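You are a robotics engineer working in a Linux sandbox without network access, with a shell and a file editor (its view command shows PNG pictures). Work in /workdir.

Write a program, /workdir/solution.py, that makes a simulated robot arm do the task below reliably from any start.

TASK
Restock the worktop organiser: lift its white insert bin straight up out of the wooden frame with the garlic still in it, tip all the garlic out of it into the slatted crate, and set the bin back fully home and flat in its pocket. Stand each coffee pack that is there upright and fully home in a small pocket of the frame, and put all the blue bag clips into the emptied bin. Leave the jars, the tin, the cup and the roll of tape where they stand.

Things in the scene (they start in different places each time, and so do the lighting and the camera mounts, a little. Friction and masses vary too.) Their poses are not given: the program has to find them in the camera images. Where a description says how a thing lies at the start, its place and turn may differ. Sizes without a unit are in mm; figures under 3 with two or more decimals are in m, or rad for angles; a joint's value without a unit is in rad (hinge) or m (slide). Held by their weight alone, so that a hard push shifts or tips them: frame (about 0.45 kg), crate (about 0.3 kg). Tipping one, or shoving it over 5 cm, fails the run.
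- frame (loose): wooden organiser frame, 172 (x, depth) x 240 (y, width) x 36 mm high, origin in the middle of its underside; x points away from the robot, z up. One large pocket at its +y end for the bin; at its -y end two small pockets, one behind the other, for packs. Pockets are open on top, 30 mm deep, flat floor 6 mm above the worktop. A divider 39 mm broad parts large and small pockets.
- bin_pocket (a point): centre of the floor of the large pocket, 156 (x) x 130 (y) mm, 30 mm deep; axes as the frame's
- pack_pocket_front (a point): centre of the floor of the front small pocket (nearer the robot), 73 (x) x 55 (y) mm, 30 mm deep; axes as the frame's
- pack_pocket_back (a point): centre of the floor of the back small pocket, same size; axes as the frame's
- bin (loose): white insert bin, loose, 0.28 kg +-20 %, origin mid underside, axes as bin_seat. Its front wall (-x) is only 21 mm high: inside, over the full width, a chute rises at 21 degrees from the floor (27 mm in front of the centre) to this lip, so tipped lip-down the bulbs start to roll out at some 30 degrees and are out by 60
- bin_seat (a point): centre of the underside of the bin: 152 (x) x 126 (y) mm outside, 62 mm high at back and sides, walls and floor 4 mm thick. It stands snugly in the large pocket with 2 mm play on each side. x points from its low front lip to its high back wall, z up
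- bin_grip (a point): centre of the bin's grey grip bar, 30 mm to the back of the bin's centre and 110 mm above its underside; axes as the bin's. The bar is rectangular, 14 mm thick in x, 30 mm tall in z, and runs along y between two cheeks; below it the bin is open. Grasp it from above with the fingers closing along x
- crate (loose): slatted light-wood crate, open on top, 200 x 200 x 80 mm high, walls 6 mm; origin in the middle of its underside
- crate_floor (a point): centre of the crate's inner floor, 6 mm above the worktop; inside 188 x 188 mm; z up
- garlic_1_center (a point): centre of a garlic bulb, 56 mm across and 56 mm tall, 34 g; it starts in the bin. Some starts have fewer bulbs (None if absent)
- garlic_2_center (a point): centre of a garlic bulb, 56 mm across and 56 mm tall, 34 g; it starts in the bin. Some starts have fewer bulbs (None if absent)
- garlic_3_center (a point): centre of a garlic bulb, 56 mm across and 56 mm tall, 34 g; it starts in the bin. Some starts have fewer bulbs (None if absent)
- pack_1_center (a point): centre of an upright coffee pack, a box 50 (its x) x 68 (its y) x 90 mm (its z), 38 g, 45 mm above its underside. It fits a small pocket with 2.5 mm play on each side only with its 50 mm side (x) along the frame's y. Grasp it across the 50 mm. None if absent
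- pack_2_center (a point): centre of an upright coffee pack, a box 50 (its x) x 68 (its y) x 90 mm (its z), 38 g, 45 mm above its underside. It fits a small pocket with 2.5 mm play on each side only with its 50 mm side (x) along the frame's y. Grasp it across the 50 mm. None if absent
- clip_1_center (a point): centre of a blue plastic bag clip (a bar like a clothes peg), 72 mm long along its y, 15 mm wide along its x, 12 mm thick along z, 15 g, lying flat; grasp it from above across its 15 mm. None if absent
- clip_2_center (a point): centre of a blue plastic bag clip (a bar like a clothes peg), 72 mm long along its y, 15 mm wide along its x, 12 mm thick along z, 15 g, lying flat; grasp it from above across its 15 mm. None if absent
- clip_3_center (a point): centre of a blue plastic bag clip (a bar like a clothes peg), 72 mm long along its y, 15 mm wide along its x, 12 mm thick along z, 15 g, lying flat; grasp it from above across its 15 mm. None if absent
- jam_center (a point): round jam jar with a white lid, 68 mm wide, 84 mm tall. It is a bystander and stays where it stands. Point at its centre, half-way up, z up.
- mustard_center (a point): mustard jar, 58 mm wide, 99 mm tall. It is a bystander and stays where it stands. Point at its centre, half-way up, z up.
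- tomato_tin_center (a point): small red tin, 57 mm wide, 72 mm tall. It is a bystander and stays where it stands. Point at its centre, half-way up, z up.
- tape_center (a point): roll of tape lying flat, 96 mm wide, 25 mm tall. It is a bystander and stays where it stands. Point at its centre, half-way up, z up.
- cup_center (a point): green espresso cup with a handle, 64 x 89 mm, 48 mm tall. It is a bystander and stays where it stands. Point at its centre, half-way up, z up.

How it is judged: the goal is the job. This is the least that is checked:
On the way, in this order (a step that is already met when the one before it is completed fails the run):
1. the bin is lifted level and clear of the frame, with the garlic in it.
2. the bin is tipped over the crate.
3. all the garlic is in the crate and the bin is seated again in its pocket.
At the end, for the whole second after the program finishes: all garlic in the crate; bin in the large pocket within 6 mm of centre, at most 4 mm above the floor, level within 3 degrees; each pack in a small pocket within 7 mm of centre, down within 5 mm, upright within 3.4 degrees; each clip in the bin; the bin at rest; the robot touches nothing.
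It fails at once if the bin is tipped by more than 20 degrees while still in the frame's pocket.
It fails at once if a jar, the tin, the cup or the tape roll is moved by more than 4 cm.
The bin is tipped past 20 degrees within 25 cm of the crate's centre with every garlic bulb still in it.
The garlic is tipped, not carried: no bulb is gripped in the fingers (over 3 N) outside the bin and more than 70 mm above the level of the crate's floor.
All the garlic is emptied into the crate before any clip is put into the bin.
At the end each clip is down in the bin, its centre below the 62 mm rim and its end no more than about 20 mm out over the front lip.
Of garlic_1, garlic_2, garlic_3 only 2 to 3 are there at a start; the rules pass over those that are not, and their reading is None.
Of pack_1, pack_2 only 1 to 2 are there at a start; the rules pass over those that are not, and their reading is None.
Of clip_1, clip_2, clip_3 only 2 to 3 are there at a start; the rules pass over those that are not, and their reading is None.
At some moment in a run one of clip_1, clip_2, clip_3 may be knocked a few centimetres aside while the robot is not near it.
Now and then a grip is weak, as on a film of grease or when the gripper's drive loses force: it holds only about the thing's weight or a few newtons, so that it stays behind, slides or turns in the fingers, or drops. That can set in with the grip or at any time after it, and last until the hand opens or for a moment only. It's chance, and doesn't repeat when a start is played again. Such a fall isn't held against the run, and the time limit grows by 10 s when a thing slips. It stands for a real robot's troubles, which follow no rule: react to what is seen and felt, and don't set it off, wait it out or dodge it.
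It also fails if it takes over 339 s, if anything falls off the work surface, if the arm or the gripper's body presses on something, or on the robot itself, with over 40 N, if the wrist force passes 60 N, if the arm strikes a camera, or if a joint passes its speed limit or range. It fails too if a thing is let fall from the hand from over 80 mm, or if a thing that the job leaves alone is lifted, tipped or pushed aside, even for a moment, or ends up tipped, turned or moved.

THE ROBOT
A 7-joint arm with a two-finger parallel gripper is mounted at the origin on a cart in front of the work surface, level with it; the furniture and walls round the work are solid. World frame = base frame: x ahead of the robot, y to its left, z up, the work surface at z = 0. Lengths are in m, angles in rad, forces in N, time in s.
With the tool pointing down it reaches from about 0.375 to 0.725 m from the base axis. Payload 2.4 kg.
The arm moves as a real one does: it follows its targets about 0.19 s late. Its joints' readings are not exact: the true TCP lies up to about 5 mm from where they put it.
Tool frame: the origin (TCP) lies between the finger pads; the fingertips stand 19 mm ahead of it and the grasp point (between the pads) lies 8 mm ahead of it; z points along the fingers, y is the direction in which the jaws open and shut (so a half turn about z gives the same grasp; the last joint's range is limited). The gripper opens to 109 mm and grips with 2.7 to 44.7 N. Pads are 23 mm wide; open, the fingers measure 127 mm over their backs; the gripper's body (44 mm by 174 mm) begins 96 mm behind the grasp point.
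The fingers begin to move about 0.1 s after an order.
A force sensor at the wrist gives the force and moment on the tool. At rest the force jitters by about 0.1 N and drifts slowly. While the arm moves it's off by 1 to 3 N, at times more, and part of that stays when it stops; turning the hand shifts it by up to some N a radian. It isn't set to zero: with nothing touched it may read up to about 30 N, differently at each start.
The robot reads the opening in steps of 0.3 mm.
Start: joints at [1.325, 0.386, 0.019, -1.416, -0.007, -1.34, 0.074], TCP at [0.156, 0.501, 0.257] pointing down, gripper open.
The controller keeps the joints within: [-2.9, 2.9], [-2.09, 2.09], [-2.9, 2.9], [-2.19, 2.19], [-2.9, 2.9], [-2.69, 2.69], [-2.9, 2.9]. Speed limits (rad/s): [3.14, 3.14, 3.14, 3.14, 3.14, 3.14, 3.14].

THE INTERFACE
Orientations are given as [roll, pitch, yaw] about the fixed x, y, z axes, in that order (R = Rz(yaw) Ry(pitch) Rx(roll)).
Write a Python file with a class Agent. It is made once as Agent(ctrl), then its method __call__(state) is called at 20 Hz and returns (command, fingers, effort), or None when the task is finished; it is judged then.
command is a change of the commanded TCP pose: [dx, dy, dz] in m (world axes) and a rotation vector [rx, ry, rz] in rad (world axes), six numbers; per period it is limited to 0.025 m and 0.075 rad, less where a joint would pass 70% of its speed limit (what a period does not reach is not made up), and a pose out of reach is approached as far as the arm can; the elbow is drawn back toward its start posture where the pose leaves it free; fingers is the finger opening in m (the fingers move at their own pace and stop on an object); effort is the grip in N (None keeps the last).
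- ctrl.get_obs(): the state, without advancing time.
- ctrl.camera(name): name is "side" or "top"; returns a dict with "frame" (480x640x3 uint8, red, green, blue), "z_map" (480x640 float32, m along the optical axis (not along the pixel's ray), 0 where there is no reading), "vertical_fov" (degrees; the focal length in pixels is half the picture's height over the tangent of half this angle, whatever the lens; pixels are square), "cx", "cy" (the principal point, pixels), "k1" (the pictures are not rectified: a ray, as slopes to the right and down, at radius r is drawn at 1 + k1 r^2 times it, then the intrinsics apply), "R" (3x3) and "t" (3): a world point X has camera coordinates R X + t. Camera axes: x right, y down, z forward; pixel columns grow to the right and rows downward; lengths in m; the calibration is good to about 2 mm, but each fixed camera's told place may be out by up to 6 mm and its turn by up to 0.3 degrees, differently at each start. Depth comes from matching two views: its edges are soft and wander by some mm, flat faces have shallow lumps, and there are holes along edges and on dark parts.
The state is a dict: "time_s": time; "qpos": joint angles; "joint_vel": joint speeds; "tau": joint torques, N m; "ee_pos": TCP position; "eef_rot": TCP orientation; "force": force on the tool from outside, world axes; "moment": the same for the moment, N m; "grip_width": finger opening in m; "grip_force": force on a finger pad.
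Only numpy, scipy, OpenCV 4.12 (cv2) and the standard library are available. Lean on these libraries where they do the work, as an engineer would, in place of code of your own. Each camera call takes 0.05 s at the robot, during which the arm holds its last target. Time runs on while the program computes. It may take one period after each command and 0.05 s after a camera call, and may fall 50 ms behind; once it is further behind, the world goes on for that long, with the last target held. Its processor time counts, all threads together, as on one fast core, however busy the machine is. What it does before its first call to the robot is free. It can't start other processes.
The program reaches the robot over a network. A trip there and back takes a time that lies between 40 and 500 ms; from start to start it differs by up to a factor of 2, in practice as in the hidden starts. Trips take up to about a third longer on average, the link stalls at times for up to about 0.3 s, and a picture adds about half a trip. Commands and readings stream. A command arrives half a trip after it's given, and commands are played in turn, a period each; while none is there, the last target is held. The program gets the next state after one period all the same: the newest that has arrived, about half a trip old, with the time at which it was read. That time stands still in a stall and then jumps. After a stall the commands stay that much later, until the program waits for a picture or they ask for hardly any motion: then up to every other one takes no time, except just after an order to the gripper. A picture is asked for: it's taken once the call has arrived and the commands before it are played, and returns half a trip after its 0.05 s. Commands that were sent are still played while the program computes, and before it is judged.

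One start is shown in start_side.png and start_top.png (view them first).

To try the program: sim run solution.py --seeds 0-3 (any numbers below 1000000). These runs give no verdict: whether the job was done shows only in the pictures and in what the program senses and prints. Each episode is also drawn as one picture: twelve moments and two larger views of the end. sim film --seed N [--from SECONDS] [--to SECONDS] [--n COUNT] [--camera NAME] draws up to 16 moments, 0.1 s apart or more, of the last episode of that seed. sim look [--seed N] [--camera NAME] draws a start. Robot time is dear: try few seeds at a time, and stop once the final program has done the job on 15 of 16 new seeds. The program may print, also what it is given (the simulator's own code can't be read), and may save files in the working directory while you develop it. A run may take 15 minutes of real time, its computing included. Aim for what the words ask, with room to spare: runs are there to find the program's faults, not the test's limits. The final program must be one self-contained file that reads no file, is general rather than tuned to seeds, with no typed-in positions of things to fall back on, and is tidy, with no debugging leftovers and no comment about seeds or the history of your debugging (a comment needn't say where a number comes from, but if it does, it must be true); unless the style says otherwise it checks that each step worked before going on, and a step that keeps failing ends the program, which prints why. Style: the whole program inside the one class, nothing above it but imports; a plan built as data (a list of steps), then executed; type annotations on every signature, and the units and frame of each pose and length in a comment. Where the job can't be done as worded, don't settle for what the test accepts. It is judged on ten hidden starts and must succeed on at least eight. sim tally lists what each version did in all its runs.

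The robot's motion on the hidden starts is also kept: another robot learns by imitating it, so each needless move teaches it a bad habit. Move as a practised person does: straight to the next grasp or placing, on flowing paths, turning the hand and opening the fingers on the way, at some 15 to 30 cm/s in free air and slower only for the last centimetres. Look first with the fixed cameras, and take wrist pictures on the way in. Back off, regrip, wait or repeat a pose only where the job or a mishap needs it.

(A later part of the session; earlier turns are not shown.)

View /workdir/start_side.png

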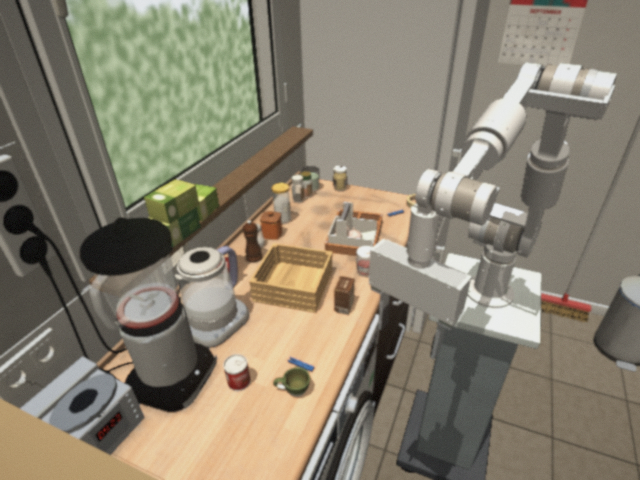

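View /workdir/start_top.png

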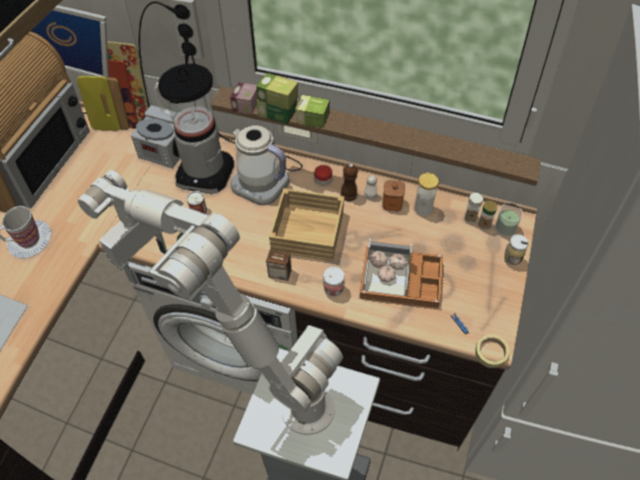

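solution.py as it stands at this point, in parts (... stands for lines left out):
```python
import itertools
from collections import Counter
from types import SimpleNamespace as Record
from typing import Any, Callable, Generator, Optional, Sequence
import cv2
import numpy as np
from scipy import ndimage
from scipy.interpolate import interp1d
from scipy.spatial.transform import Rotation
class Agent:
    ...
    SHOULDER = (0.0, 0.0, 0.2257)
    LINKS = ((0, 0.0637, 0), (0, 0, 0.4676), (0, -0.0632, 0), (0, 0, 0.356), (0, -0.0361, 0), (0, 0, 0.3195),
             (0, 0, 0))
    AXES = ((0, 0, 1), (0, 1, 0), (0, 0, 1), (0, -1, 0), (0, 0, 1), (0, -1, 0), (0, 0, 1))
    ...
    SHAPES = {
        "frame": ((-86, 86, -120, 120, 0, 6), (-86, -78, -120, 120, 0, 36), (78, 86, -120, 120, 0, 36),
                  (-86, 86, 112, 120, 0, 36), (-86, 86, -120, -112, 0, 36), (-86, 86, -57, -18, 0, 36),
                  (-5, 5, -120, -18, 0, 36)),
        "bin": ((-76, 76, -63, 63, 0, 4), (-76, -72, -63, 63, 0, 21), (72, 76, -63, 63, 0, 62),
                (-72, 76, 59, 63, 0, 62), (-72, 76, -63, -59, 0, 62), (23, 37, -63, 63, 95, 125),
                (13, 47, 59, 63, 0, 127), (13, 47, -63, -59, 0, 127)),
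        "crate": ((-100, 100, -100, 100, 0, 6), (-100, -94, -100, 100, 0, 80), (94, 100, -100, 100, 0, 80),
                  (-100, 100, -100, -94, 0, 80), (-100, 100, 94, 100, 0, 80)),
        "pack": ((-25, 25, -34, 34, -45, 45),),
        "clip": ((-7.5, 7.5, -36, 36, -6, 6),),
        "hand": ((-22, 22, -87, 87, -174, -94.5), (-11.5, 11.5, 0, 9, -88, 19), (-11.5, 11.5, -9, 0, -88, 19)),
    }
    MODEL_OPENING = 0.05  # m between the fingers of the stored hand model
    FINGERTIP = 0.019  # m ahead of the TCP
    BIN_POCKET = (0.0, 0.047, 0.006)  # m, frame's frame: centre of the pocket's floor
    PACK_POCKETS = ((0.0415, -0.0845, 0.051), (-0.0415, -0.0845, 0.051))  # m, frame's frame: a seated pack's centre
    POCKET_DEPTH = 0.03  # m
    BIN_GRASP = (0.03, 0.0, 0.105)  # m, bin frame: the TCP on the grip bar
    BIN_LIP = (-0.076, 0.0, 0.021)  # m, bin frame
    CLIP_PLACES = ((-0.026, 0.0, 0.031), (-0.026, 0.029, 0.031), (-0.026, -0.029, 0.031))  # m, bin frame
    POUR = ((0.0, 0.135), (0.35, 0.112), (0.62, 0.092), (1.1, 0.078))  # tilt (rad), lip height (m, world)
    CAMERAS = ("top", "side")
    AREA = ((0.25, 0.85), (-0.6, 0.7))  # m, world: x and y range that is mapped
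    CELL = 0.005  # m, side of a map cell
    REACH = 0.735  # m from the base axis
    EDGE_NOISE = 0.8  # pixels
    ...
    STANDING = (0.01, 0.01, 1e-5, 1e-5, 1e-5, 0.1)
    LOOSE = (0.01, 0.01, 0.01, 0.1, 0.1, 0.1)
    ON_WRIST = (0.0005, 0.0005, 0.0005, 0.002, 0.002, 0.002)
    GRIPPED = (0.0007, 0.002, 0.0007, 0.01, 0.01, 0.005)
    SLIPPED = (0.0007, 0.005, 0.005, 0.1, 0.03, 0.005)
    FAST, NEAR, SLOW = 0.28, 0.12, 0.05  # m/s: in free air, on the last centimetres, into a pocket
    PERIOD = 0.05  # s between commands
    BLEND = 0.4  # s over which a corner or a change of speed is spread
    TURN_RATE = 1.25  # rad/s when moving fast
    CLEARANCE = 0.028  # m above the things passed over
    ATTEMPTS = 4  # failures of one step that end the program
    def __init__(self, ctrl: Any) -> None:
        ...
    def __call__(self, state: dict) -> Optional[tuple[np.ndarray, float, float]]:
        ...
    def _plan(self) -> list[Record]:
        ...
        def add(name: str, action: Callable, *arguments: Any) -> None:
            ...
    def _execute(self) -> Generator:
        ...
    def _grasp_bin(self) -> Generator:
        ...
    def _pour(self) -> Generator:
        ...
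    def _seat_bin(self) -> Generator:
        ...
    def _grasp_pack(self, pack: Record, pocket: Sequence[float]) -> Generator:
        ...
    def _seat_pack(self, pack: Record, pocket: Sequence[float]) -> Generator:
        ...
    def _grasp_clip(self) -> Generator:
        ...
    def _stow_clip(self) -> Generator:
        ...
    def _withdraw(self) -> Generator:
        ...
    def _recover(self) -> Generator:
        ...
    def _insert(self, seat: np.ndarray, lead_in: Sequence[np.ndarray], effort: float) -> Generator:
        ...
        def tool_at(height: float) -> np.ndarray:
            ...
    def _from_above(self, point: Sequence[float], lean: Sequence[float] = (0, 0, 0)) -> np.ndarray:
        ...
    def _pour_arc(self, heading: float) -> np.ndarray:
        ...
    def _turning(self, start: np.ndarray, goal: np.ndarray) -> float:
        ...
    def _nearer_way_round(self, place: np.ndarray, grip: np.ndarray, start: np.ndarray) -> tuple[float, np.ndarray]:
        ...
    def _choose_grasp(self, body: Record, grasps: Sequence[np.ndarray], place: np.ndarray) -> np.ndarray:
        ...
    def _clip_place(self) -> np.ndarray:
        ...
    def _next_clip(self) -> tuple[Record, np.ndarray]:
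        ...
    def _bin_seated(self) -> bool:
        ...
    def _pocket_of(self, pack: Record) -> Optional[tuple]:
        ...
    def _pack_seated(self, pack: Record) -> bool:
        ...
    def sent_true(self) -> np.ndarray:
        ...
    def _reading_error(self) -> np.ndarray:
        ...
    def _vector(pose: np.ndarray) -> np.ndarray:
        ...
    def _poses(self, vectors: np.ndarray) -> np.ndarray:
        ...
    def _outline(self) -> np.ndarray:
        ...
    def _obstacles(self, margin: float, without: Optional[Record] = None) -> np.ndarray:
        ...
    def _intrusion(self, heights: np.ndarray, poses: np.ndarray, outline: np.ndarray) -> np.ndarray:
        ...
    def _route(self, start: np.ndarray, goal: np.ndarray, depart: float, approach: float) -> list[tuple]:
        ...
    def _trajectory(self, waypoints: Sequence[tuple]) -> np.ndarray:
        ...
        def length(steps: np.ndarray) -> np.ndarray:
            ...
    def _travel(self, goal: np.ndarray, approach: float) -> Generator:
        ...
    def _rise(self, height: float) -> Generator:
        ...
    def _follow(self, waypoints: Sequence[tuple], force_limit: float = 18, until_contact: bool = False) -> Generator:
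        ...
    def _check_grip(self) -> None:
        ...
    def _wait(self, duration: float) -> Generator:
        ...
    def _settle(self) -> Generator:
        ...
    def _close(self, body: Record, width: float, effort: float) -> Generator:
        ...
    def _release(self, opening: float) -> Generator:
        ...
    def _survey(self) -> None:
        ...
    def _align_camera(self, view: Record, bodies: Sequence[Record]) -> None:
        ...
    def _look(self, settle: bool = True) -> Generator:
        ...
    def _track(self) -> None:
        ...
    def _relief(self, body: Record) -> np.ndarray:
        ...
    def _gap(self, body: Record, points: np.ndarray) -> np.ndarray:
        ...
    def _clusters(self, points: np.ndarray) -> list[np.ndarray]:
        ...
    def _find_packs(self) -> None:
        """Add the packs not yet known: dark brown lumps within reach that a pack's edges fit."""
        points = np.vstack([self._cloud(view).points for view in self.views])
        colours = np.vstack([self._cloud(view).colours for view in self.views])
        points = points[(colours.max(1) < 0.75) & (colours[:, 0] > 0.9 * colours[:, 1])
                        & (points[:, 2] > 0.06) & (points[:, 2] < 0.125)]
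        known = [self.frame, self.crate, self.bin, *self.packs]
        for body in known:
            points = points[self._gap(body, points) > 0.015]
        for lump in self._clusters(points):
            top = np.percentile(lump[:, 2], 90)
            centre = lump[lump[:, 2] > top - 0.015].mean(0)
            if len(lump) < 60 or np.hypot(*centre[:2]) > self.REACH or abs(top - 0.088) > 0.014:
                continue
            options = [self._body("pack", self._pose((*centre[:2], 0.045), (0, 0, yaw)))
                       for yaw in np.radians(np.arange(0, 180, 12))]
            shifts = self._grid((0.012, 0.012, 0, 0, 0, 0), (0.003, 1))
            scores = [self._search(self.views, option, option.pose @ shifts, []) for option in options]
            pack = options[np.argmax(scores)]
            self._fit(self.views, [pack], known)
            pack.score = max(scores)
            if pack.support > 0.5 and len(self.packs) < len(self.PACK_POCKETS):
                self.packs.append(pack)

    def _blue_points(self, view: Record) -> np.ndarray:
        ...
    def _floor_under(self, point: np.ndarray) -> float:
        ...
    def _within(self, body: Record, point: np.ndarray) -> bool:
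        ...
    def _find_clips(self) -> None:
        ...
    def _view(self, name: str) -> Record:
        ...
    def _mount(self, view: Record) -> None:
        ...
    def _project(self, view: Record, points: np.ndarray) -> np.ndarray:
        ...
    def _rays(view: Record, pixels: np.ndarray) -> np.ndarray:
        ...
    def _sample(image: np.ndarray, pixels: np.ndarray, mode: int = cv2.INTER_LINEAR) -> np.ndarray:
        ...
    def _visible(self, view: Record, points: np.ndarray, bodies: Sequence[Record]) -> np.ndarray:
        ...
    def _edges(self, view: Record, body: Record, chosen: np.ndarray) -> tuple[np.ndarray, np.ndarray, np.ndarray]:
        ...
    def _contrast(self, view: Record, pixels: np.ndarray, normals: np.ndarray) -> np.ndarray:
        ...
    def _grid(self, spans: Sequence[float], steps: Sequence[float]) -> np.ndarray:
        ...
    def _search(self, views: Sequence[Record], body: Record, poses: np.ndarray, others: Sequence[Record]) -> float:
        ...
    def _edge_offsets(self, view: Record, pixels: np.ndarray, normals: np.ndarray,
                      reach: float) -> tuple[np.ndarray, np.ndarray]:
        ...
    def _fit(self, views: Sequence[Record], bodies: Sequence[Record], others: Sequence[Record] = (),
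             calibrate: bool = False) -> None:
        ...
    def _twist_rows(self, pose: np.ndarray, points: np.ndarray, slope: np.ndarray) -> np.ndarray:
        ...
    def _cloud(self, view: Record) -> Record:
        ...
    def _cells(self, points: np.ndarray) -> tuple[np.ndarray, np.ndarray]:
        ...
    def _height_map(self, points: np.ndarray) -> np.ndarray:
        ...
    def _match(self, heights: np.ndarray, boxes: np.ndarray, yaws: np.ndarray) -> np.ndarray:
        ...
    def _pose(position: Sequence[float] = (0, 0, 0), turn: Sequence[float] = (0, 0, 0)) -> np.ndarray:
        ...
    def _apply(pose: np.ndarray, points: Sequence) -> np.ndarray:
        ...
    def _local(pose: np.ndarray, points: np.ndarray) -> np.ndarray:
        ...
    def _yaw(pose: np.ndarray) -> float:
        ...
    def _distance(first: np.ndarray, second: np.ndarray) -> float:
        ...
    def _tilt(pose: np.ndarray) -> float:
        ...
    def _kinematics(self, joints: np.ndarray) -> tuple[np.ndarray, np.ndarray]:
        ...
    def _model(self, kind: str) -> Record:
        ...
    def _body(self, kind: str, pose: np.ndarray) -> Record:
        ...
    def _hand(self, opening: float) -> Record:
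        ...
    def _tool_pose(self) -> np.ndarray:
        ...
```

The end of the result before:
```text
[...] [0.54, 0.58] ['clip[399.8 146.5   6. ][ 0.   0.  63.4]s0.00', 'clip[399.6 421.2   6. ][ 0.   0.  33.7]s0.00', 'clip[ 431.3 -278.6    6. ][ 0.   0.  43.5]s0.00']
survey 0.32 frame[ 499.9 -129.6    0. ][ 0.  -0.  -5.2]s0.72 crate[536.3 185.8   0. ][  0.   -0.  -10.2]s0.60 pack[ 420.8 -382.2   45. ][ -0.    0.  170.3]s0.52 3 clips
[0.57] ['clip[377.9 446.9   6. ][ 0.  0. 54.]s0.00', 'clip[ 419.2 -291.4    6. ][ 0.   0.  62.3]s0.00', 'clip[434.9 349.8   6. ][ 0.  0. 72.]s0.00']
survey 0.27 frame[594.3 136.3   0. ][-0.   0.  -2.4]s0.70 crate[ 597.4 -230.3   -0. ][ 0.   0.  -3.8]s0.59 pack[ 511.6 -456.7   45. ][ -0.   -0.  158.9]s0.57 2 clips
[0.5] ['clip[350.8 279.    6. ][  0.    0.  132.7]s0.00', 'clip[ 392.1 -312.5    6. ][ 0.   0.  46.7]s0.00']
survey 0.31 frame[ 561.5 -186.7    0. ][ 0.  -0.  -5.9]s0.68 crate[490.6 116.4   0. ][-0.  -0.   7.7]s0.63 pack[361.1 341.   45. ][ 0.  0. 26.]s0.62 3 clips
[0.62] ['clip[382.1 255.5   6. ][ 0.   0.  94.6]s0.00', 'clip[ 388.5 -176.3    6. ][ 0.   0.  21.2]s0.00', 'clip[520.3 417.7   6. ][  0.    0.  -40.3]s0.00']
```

```bash
cd /workdir; sed -e 's/^            if len(lump) < 60 or/            if len(lump)>25: print("  lump",len(lump),centre*1000,round(top*1000))\n&/' -e 's/^            pack.score = max(scores)/&; print("     ",self.desc(pack),np.array(scores)*100); ALL.append((self,pack))/' -e 's/^VERBOSE/ALL=[];VERBOSE/' dbg.py > dbg2.py; sed -e 's/from dbg /from dbg2 /;s/;print(.*//' t4.py > t5.py; cat >> t5.py <<'E'
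from dbg2 import ALL
ims=[draw(a,v,p,[p],28,330) for a,p in ALL for v in a.views];ims+=[ims[0]*0]*(-len(ims)%6)
cv2.imwrite('a.png',np.vstack([np.hstack(ims[i:i+6]) for i in range(0,len(ims),6)]))
E
python3 t5.py | grep -v '\[ *7[3-9]\|\[ *8'
```

View /workdir/a.png

```text
  lump 365 [ 500.2 -304.1   83.3] 89
      pack[ 508.  -307.1   45. ][-0.  -0.  86.6]s0.50 [38.6 42.2 40.5 37.6 37.2 35.9 37.6 49.1 45.4 43.4 38.  40.7 37.8 36.  40.7]
  lump 34 [501.5 599.5  62.7] 66
  lump 60 [ 585.1 -440.    76.5] 81
      pack[ 596.  -428.9   45. ][ 0.  -0.  81.7]s0.36 [30.5 25.2 24.3 25.  27.4 27.8 34.5 35.2 33.4 29.7 30.6 30.1 28.3 28.3 29.1]
survey 0.64 frame[562.9 197.2   0. ][ -0.   -0.  -11.2]s0.66 crate[ 586.8 -144.6    0. ][0.  0.  5.3]s0.67 2 clips
  lump 353 [394.7 419.7  85.5] 90
      pack[396.1 422.7  45. ][  0.   -0.  111.2]s0.62 [44.  45.4 46.8 41.5 43.3 39.4 37.2 44.  51.8 60.4 53.9 42.8 37.7 37.7 36.9]
  lump 34 [453.9 644.2  62.6] 65
  lump 106 [ 584.4 -403.2   79.1] 86
      pack[ 599.3 -406.4   45. ][-0.  0. 22.]s0.40 [31.7 36.3 41.9 38.  35.9 36.2 35.8 34.4 34.7 35.2 34.1 34.1 33.1 33.6 38.4]
survey 0.62 frame[514.4 -94.    0. ][ 0.   0.  10.3]s0.68 crate[545.7 198.5  -0. ][ 0.   0.  -2.2]s0.47 pack[396.1 422.7  45. ][  0.   -0.  111.2]s0.62 2 clips
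  lump 332 [ 386.2 -285.9   77.7] 84
      pack[ 394.7 -289.8   45. ][-0.  -0.  83.5]s0.44 [39.1 36.2 35.5 38.4 38.3 42.  48.4 50.5 50.4 45.2 40.2 38.3 37.5 38.8 41.4]
  lump 323 [ 480.9 -364.1   82.9] 89
      pack[ 487.7 -370.3   45. ][-0.   0.  -0.3]s0.51 [55.6 47.9 41.3 35.  35.2 36.5 41.9 35.8 42.3 39.3 34.5 32.8 34.4 37.8 47.9]
  lump 51 [ 632.8 -459.2   75.5] 81
survey 0.65 frame[549.5 151.   -0. ][ 0.  -0.  -9.5]s0.76 crate[ 561.3 -133.5   -0. ][  0.   -0.  -10.2]s0.57 pack[ 487.7 -370.3   45. ][-0.   0.  -0.3]s0.51 3 clips
  lump 384 [ 377.  -337.5   88.5] 94
      pack[ 383.4 -343.6   45. ][-0.   0.  93.4]s0.40 [39.  34.7 32.3 33.5 34.1 35.7 37.6 45.1 55.7 49.5 38.7 38.4 39.  34.6 36.7]
  lump 32 [430.8 601.8  63. ] 65
  lump 580 [492.2 324.   85.9] 90
      pack[499.3 322.4  45. ][-0.  -0.  46.7]s0.43 [36.1 39.8 46.4 43.8 49.6 48.4 41.1 38.5 40.4 40.3 38.2 37.2 41.9 44.2 38.9]
  lump 122 [ 617.2 -444.7   77.8] 84
survey 0.65 frame[ 566.3 -190.2    0. ][ 0.  -0.   1.8]s0.67 crate[579.9 115.1  -0. ][-0.  -0.  -7.7]s0.60 3 clips
  lump 36 [381.9  66.9  66.1] 72
  lump 312 [ 434.6 -406.8   83.8] 90
      pack[ 442.8 -413.    45. ][-0.   0.  95.3]s0.62 [35.8 37.3 30.2 34.5 31.7 34.6 41.9 48.4 53.8 46.6 36.1 33.5 35.4 36.2 38.5]
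  lump 519 [443.2 261.   88.3] 94
      pack[449.3 257.3  45. ][-0.   0.  26.8]s0.64 [34.2 41.1 57.7 53.  38.7 34.2 33.2 34.9 39.  41.9 46.  39.  39.2 36.5 33.3]
  lump 125 [ 598.  -452.6   75.3] 81
survey 0.66 frame[617.  182.9   0. ][ 0.  -0.  -9.8]s0.75 crate[ 554.2 -150.3   -0. ][ 0.   0.  -7.2]s0.57 pack[ 442.8 -413.    45. ][-0.   0.  95.3]s0.62 pack[449.3 257.3  45. ][-0.   0.  26.8]s0.64 3 clips
  lump 1704 [ 560.3 -555.4  114.8] 119
  lump 43 [327.4  46.5  65.6] 72
  lump 376 [ 411.9 -378.7   87.6] 93
      pack[ 420.8 -382.2   45. ][ -0.    0.  170.3]s0.52 [47.4 39.8 39.1 41.6 37.4 37.9 41.4 40.9 45.7 44.6 42.9 40.2 40.8 51.6 56.8]
  lump 79 [515.7 604.7  64.5] 68
  lump 157 [ 597.  -433.6   81. ] 86
  lump 1187 [654.9 666.4 114.2] 119
  lump 517 [672.  470.   96.3] 101
  lump 31 [689.2 333.8 117. ] 123
survey 0.60 frame[ 499.9 -129.6    0. ][ 0.  -0.  -5.2]s0.72 crate[536.3 185.8   0. ][  0.   -0.  -10.2]s0.60 pack[ 420.8 -382.2   45. ][ -0.    0.  170.3]s0.52 3 clips
  lump 541 [454.7 370.9  83.6] 89
      pack[459.6 367.3  45. ][-0.  -0.  80.9]s0.38 [35.7 36.4 38.6 36.8 38.4 40.8 41.7 47.4 44.9 43.9 37.3 37.7 37.1 36.7 38.5]
  lump 27 [446.9 615.2  62.2] 64
  lump 360 [ 504.2 -452.2   85.6] 91
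      pack[ 511.6 -456.7   45. ][ -0.   -0.  158.9]s0.57 [38.2 37.5 38.1 38.7 39.4 37.1 38.2 41.2 38.3 44.8 42.2 47.3 49.8 50.1 48.1]
  lump 158 [ 625.6 -398.2   82.3] 88
survey 0.68 frame[594.3 136.3   0. ][-0.   0.  -2.4]s0.70 crate[ 597.4 -230.3   -0. ][ 0.   0.  -3.8]s0.59 pack[ 511.6 -456.7   45. ][ -0.   -0.  158.9]s0.57 2 clips
  lump 52 [323.8 -72.   68.5] 74
  lump 543 [ 361.1 -281.1   86.4] 92
      pack[ 365.3 -287.9   45. ][-0.   0.  60.8]s0.50 [43.1 41.6 36.6 39.7 44.7 53.3 50.2 47.1 44.8 47.  40.  42.6 39.8 42.2 44.4]
  lump 496 [353.4 342.9  84.3] 90
      pack[361.1 341.   45. ][ 0.  0. 26.]s0.62 [43.9 48.3 61.9 49.5 39.9 43.5 40.1 37.8 38.2 40.2 43.3 35.7 36.3 34.5 36.3]
  lump 1210 [ 594.  -554.4  114. ] 119
  lump 55 [515.4 643.9  63.2] 66
  lump 170 [ 585.5 -438.1   83.8] 91
      pack[ 592.1 -441.1   45. ][-0.   0.  20.3]s0.38 [34.2 36.7 38.5 34.8 30.8 31.8 36.3 37.2 35.  36.  31.6 32.9 32.6 33.2 37.7]
  lump 516 [648.7 662.9 114.2] 118
  lump 146 [681.1 477.6  87.7] 92
survey 0.75 frame[ 561.5 -186.7    0. ][ 0.  -0.  -5.9]s0.68 crate[490.6 116.4   0. ][-0.  -0.   7.7]s0.63 pack[361.1 341.   45. ][ 0.  0. 26.]s0.62 3 clips
```

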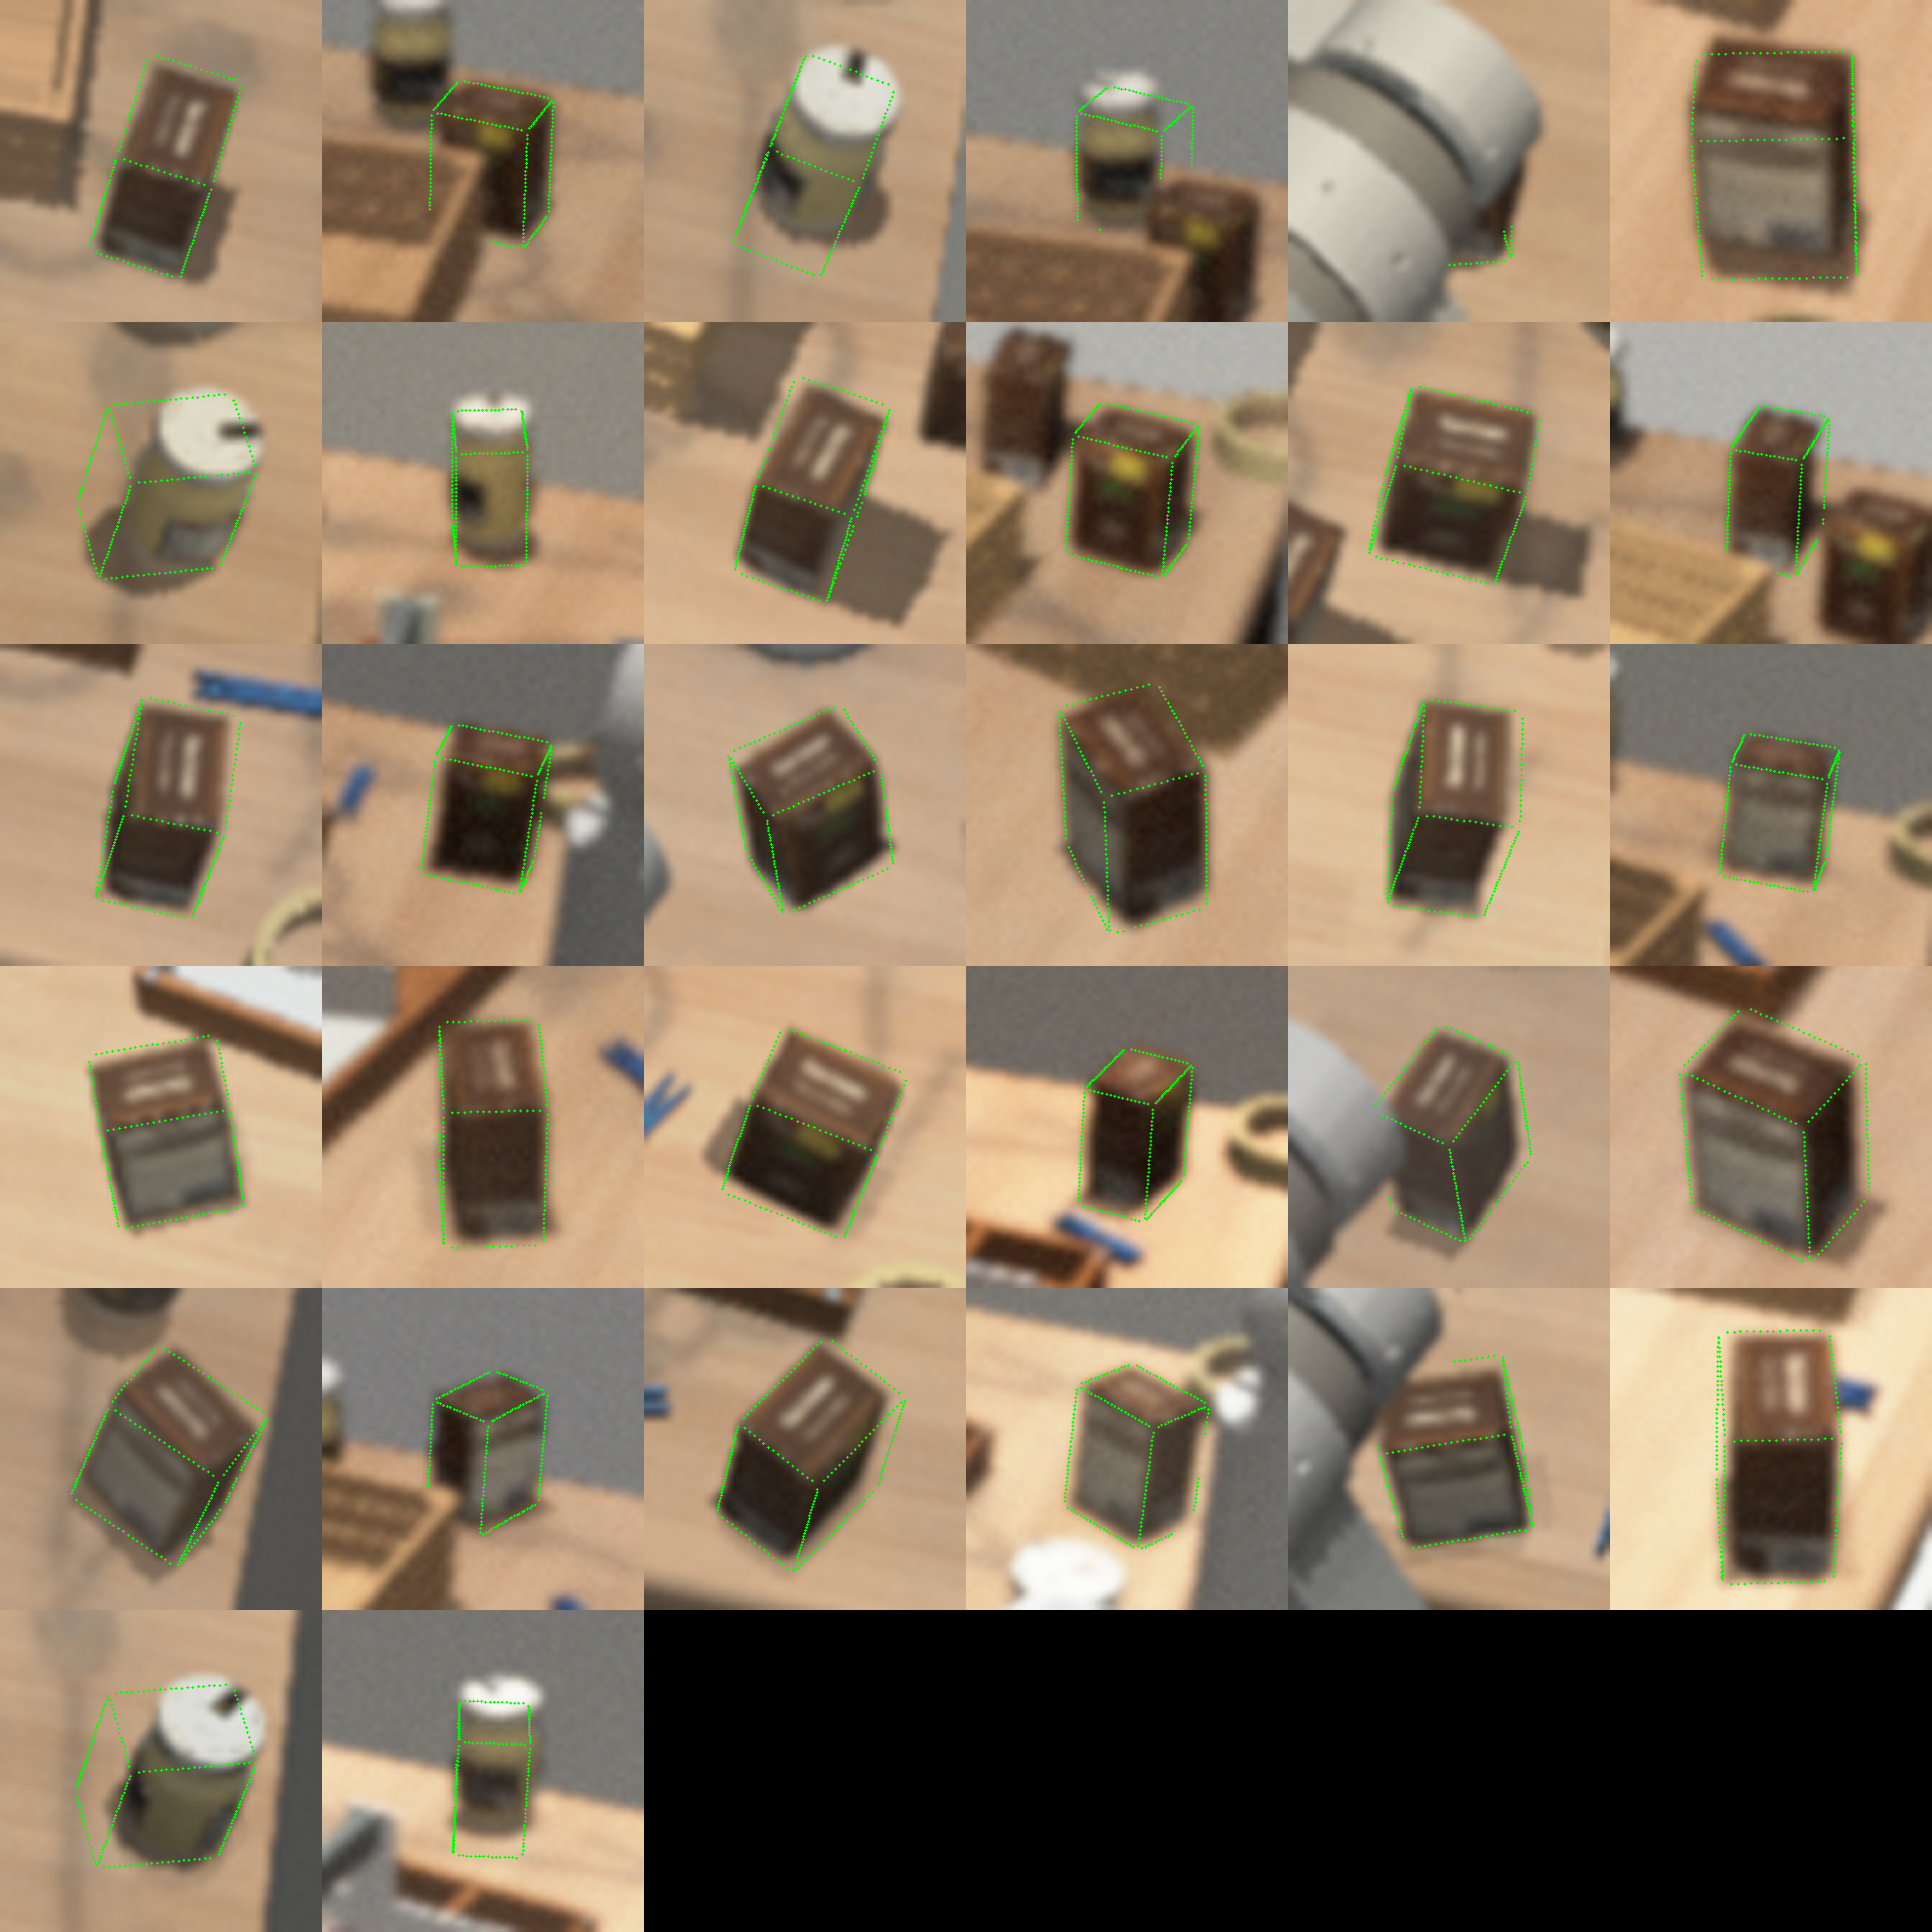

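```bash
cd /workdir; cat >> t5.py <<'E'
import itertools
good=[(a,p) for a,p in ALL if p.score>.45]
for a,p in ALL:
    P=a._apply(p.pose,np.array(list(itertools.product(np.linspace(-.018,.018,7),np.linspace(-.027,.027,7),[.045]))))
    print('R',round(p.score,2),[np.median(a._sample(v.image,a._project(v,P)[None])[0],0)/a._cloud(v).tone for v in a.views])
res=[]
for hx,hy,z0,z1 in itertools.product((23,23.5,24,24.5),(32,32.5,33,33.5),(-45,-44),(43,44,45)):
    s=[]
    for a,p in good:
        a.SHAPES['pack']=((-hx,hx,-hy,hy,z0,z1),);a.models['pack']=a._model('pack');b=a._body('pack',p.pose)
        a._search(a.views,b,b.pose@a._grid((.006,.006,0,0,0,.1),(.002,.05)),[]);a._fit(a.views,[b]);s.append((b.support,a._search(a.views,b,b.pose[None],[])))
    res.append((*np.mean(s,0)[::-1],np.min(s,0)[0],hx,hy,z0,z1))
for r in sorted(res)[-8:]:print('R',*np.round(r,3))
E
python3 t5.py | grep ^R
```

```text
R 0.49 [array([0.6, 0.5, 0.5], dtype=float32), array([0.5, 0.5, 0.4], dtype=float32)]
R 0.35 [array([1.1, 1.2, 1.4], dtype=float32), array([0.7, 0.9, 1. ], dtype=float32)]
R 0.6 [array([0.8, 1. , 1.2], dtype=float32), array([0.5, 0.4, 0.4], dtype=float32)]
R 0.42 [array([1.1, 1.2, 1.5], dtype=float32), array([0.8, 0.9, 1. ], dtype=float32)]
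R 0.5 [array([0.6, 0.5, 0.5], dtype=float32), array([0.6, 0.5, 0.5], dtype=float32)]
R 0.56 [array([0.6, 0.5, 0.5], dtype=float32), array([0.5, 0.5, 0.5], dtype=float32)]
R 0.56 [array([0.6, 0.5, 0.5], dtype=float32), array([0.5, 0.5, 0.5], dtype=float32)]
R 0.5 [array([0.6, 0.5, 0.5], dtype=float32), array([0.5, 0.4, 0.4], dtype=float32)]
R 0.54 [array([0.6, 0.5, 0.5], dtype=float32), array([0.5, 0.5, 0.5], dtype=float32)]
R 0.58 [array([0.6, 0.5, 0.5], dtype=float32), array([0.5, 0.5, 0.4], dtype=float32)]
R 0.57 [array([0.6, 0.5, 0.5], dtype=float32), array([0.5, 0.4, 0.4], dtype=float32)]
R 0.47 [array([0.6, 0.6, 0.6], dtype=float32), array([0.5, 0.4, 0.4], dtype=float32)]
R 0.5 [array([0.6, 0.5, 0.5], dtype=float32), array([0.5, 0.5, 0.5], dtype=float32)]
R 0.53 [array([0.6, 0.5, 0.5], dtype=float32), array([0.6, 0.5, 0.5], dtype=float32)]
R 0.62 [array([0.6, 0.5, 0.5], dtype=float32), array([0.6, 0.5, 0.4], dtype=float32)]
R 0.38 [array([1. , 1.2, 1.4], dtype=float32), array([0.6, 0.6, 0.6], dtype=float32)]
R 0.599 0.686 0.428 23.5 32.0 -45.0 43.0
R 0.601 0.696 0.495 23.0 32.5 -45.0 43.0
R 0.602 0.659 0.498 24.0 32.5 -44.0 43.0
R 0.602 0.696 0.419 23.5 32.0 -44.0 43.0
R 0.602 0.71 0.509 23.0 32.5 -44.0 43.0
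R 0.602 0.709 0.444 23.0 32.0 -45.0 43.0
R 0.602 0.683 0.502 23.5 32.5 -44.0 43.0
R 0.603 0.721 0.425 23.0 32.0 -44.0 43.0
```

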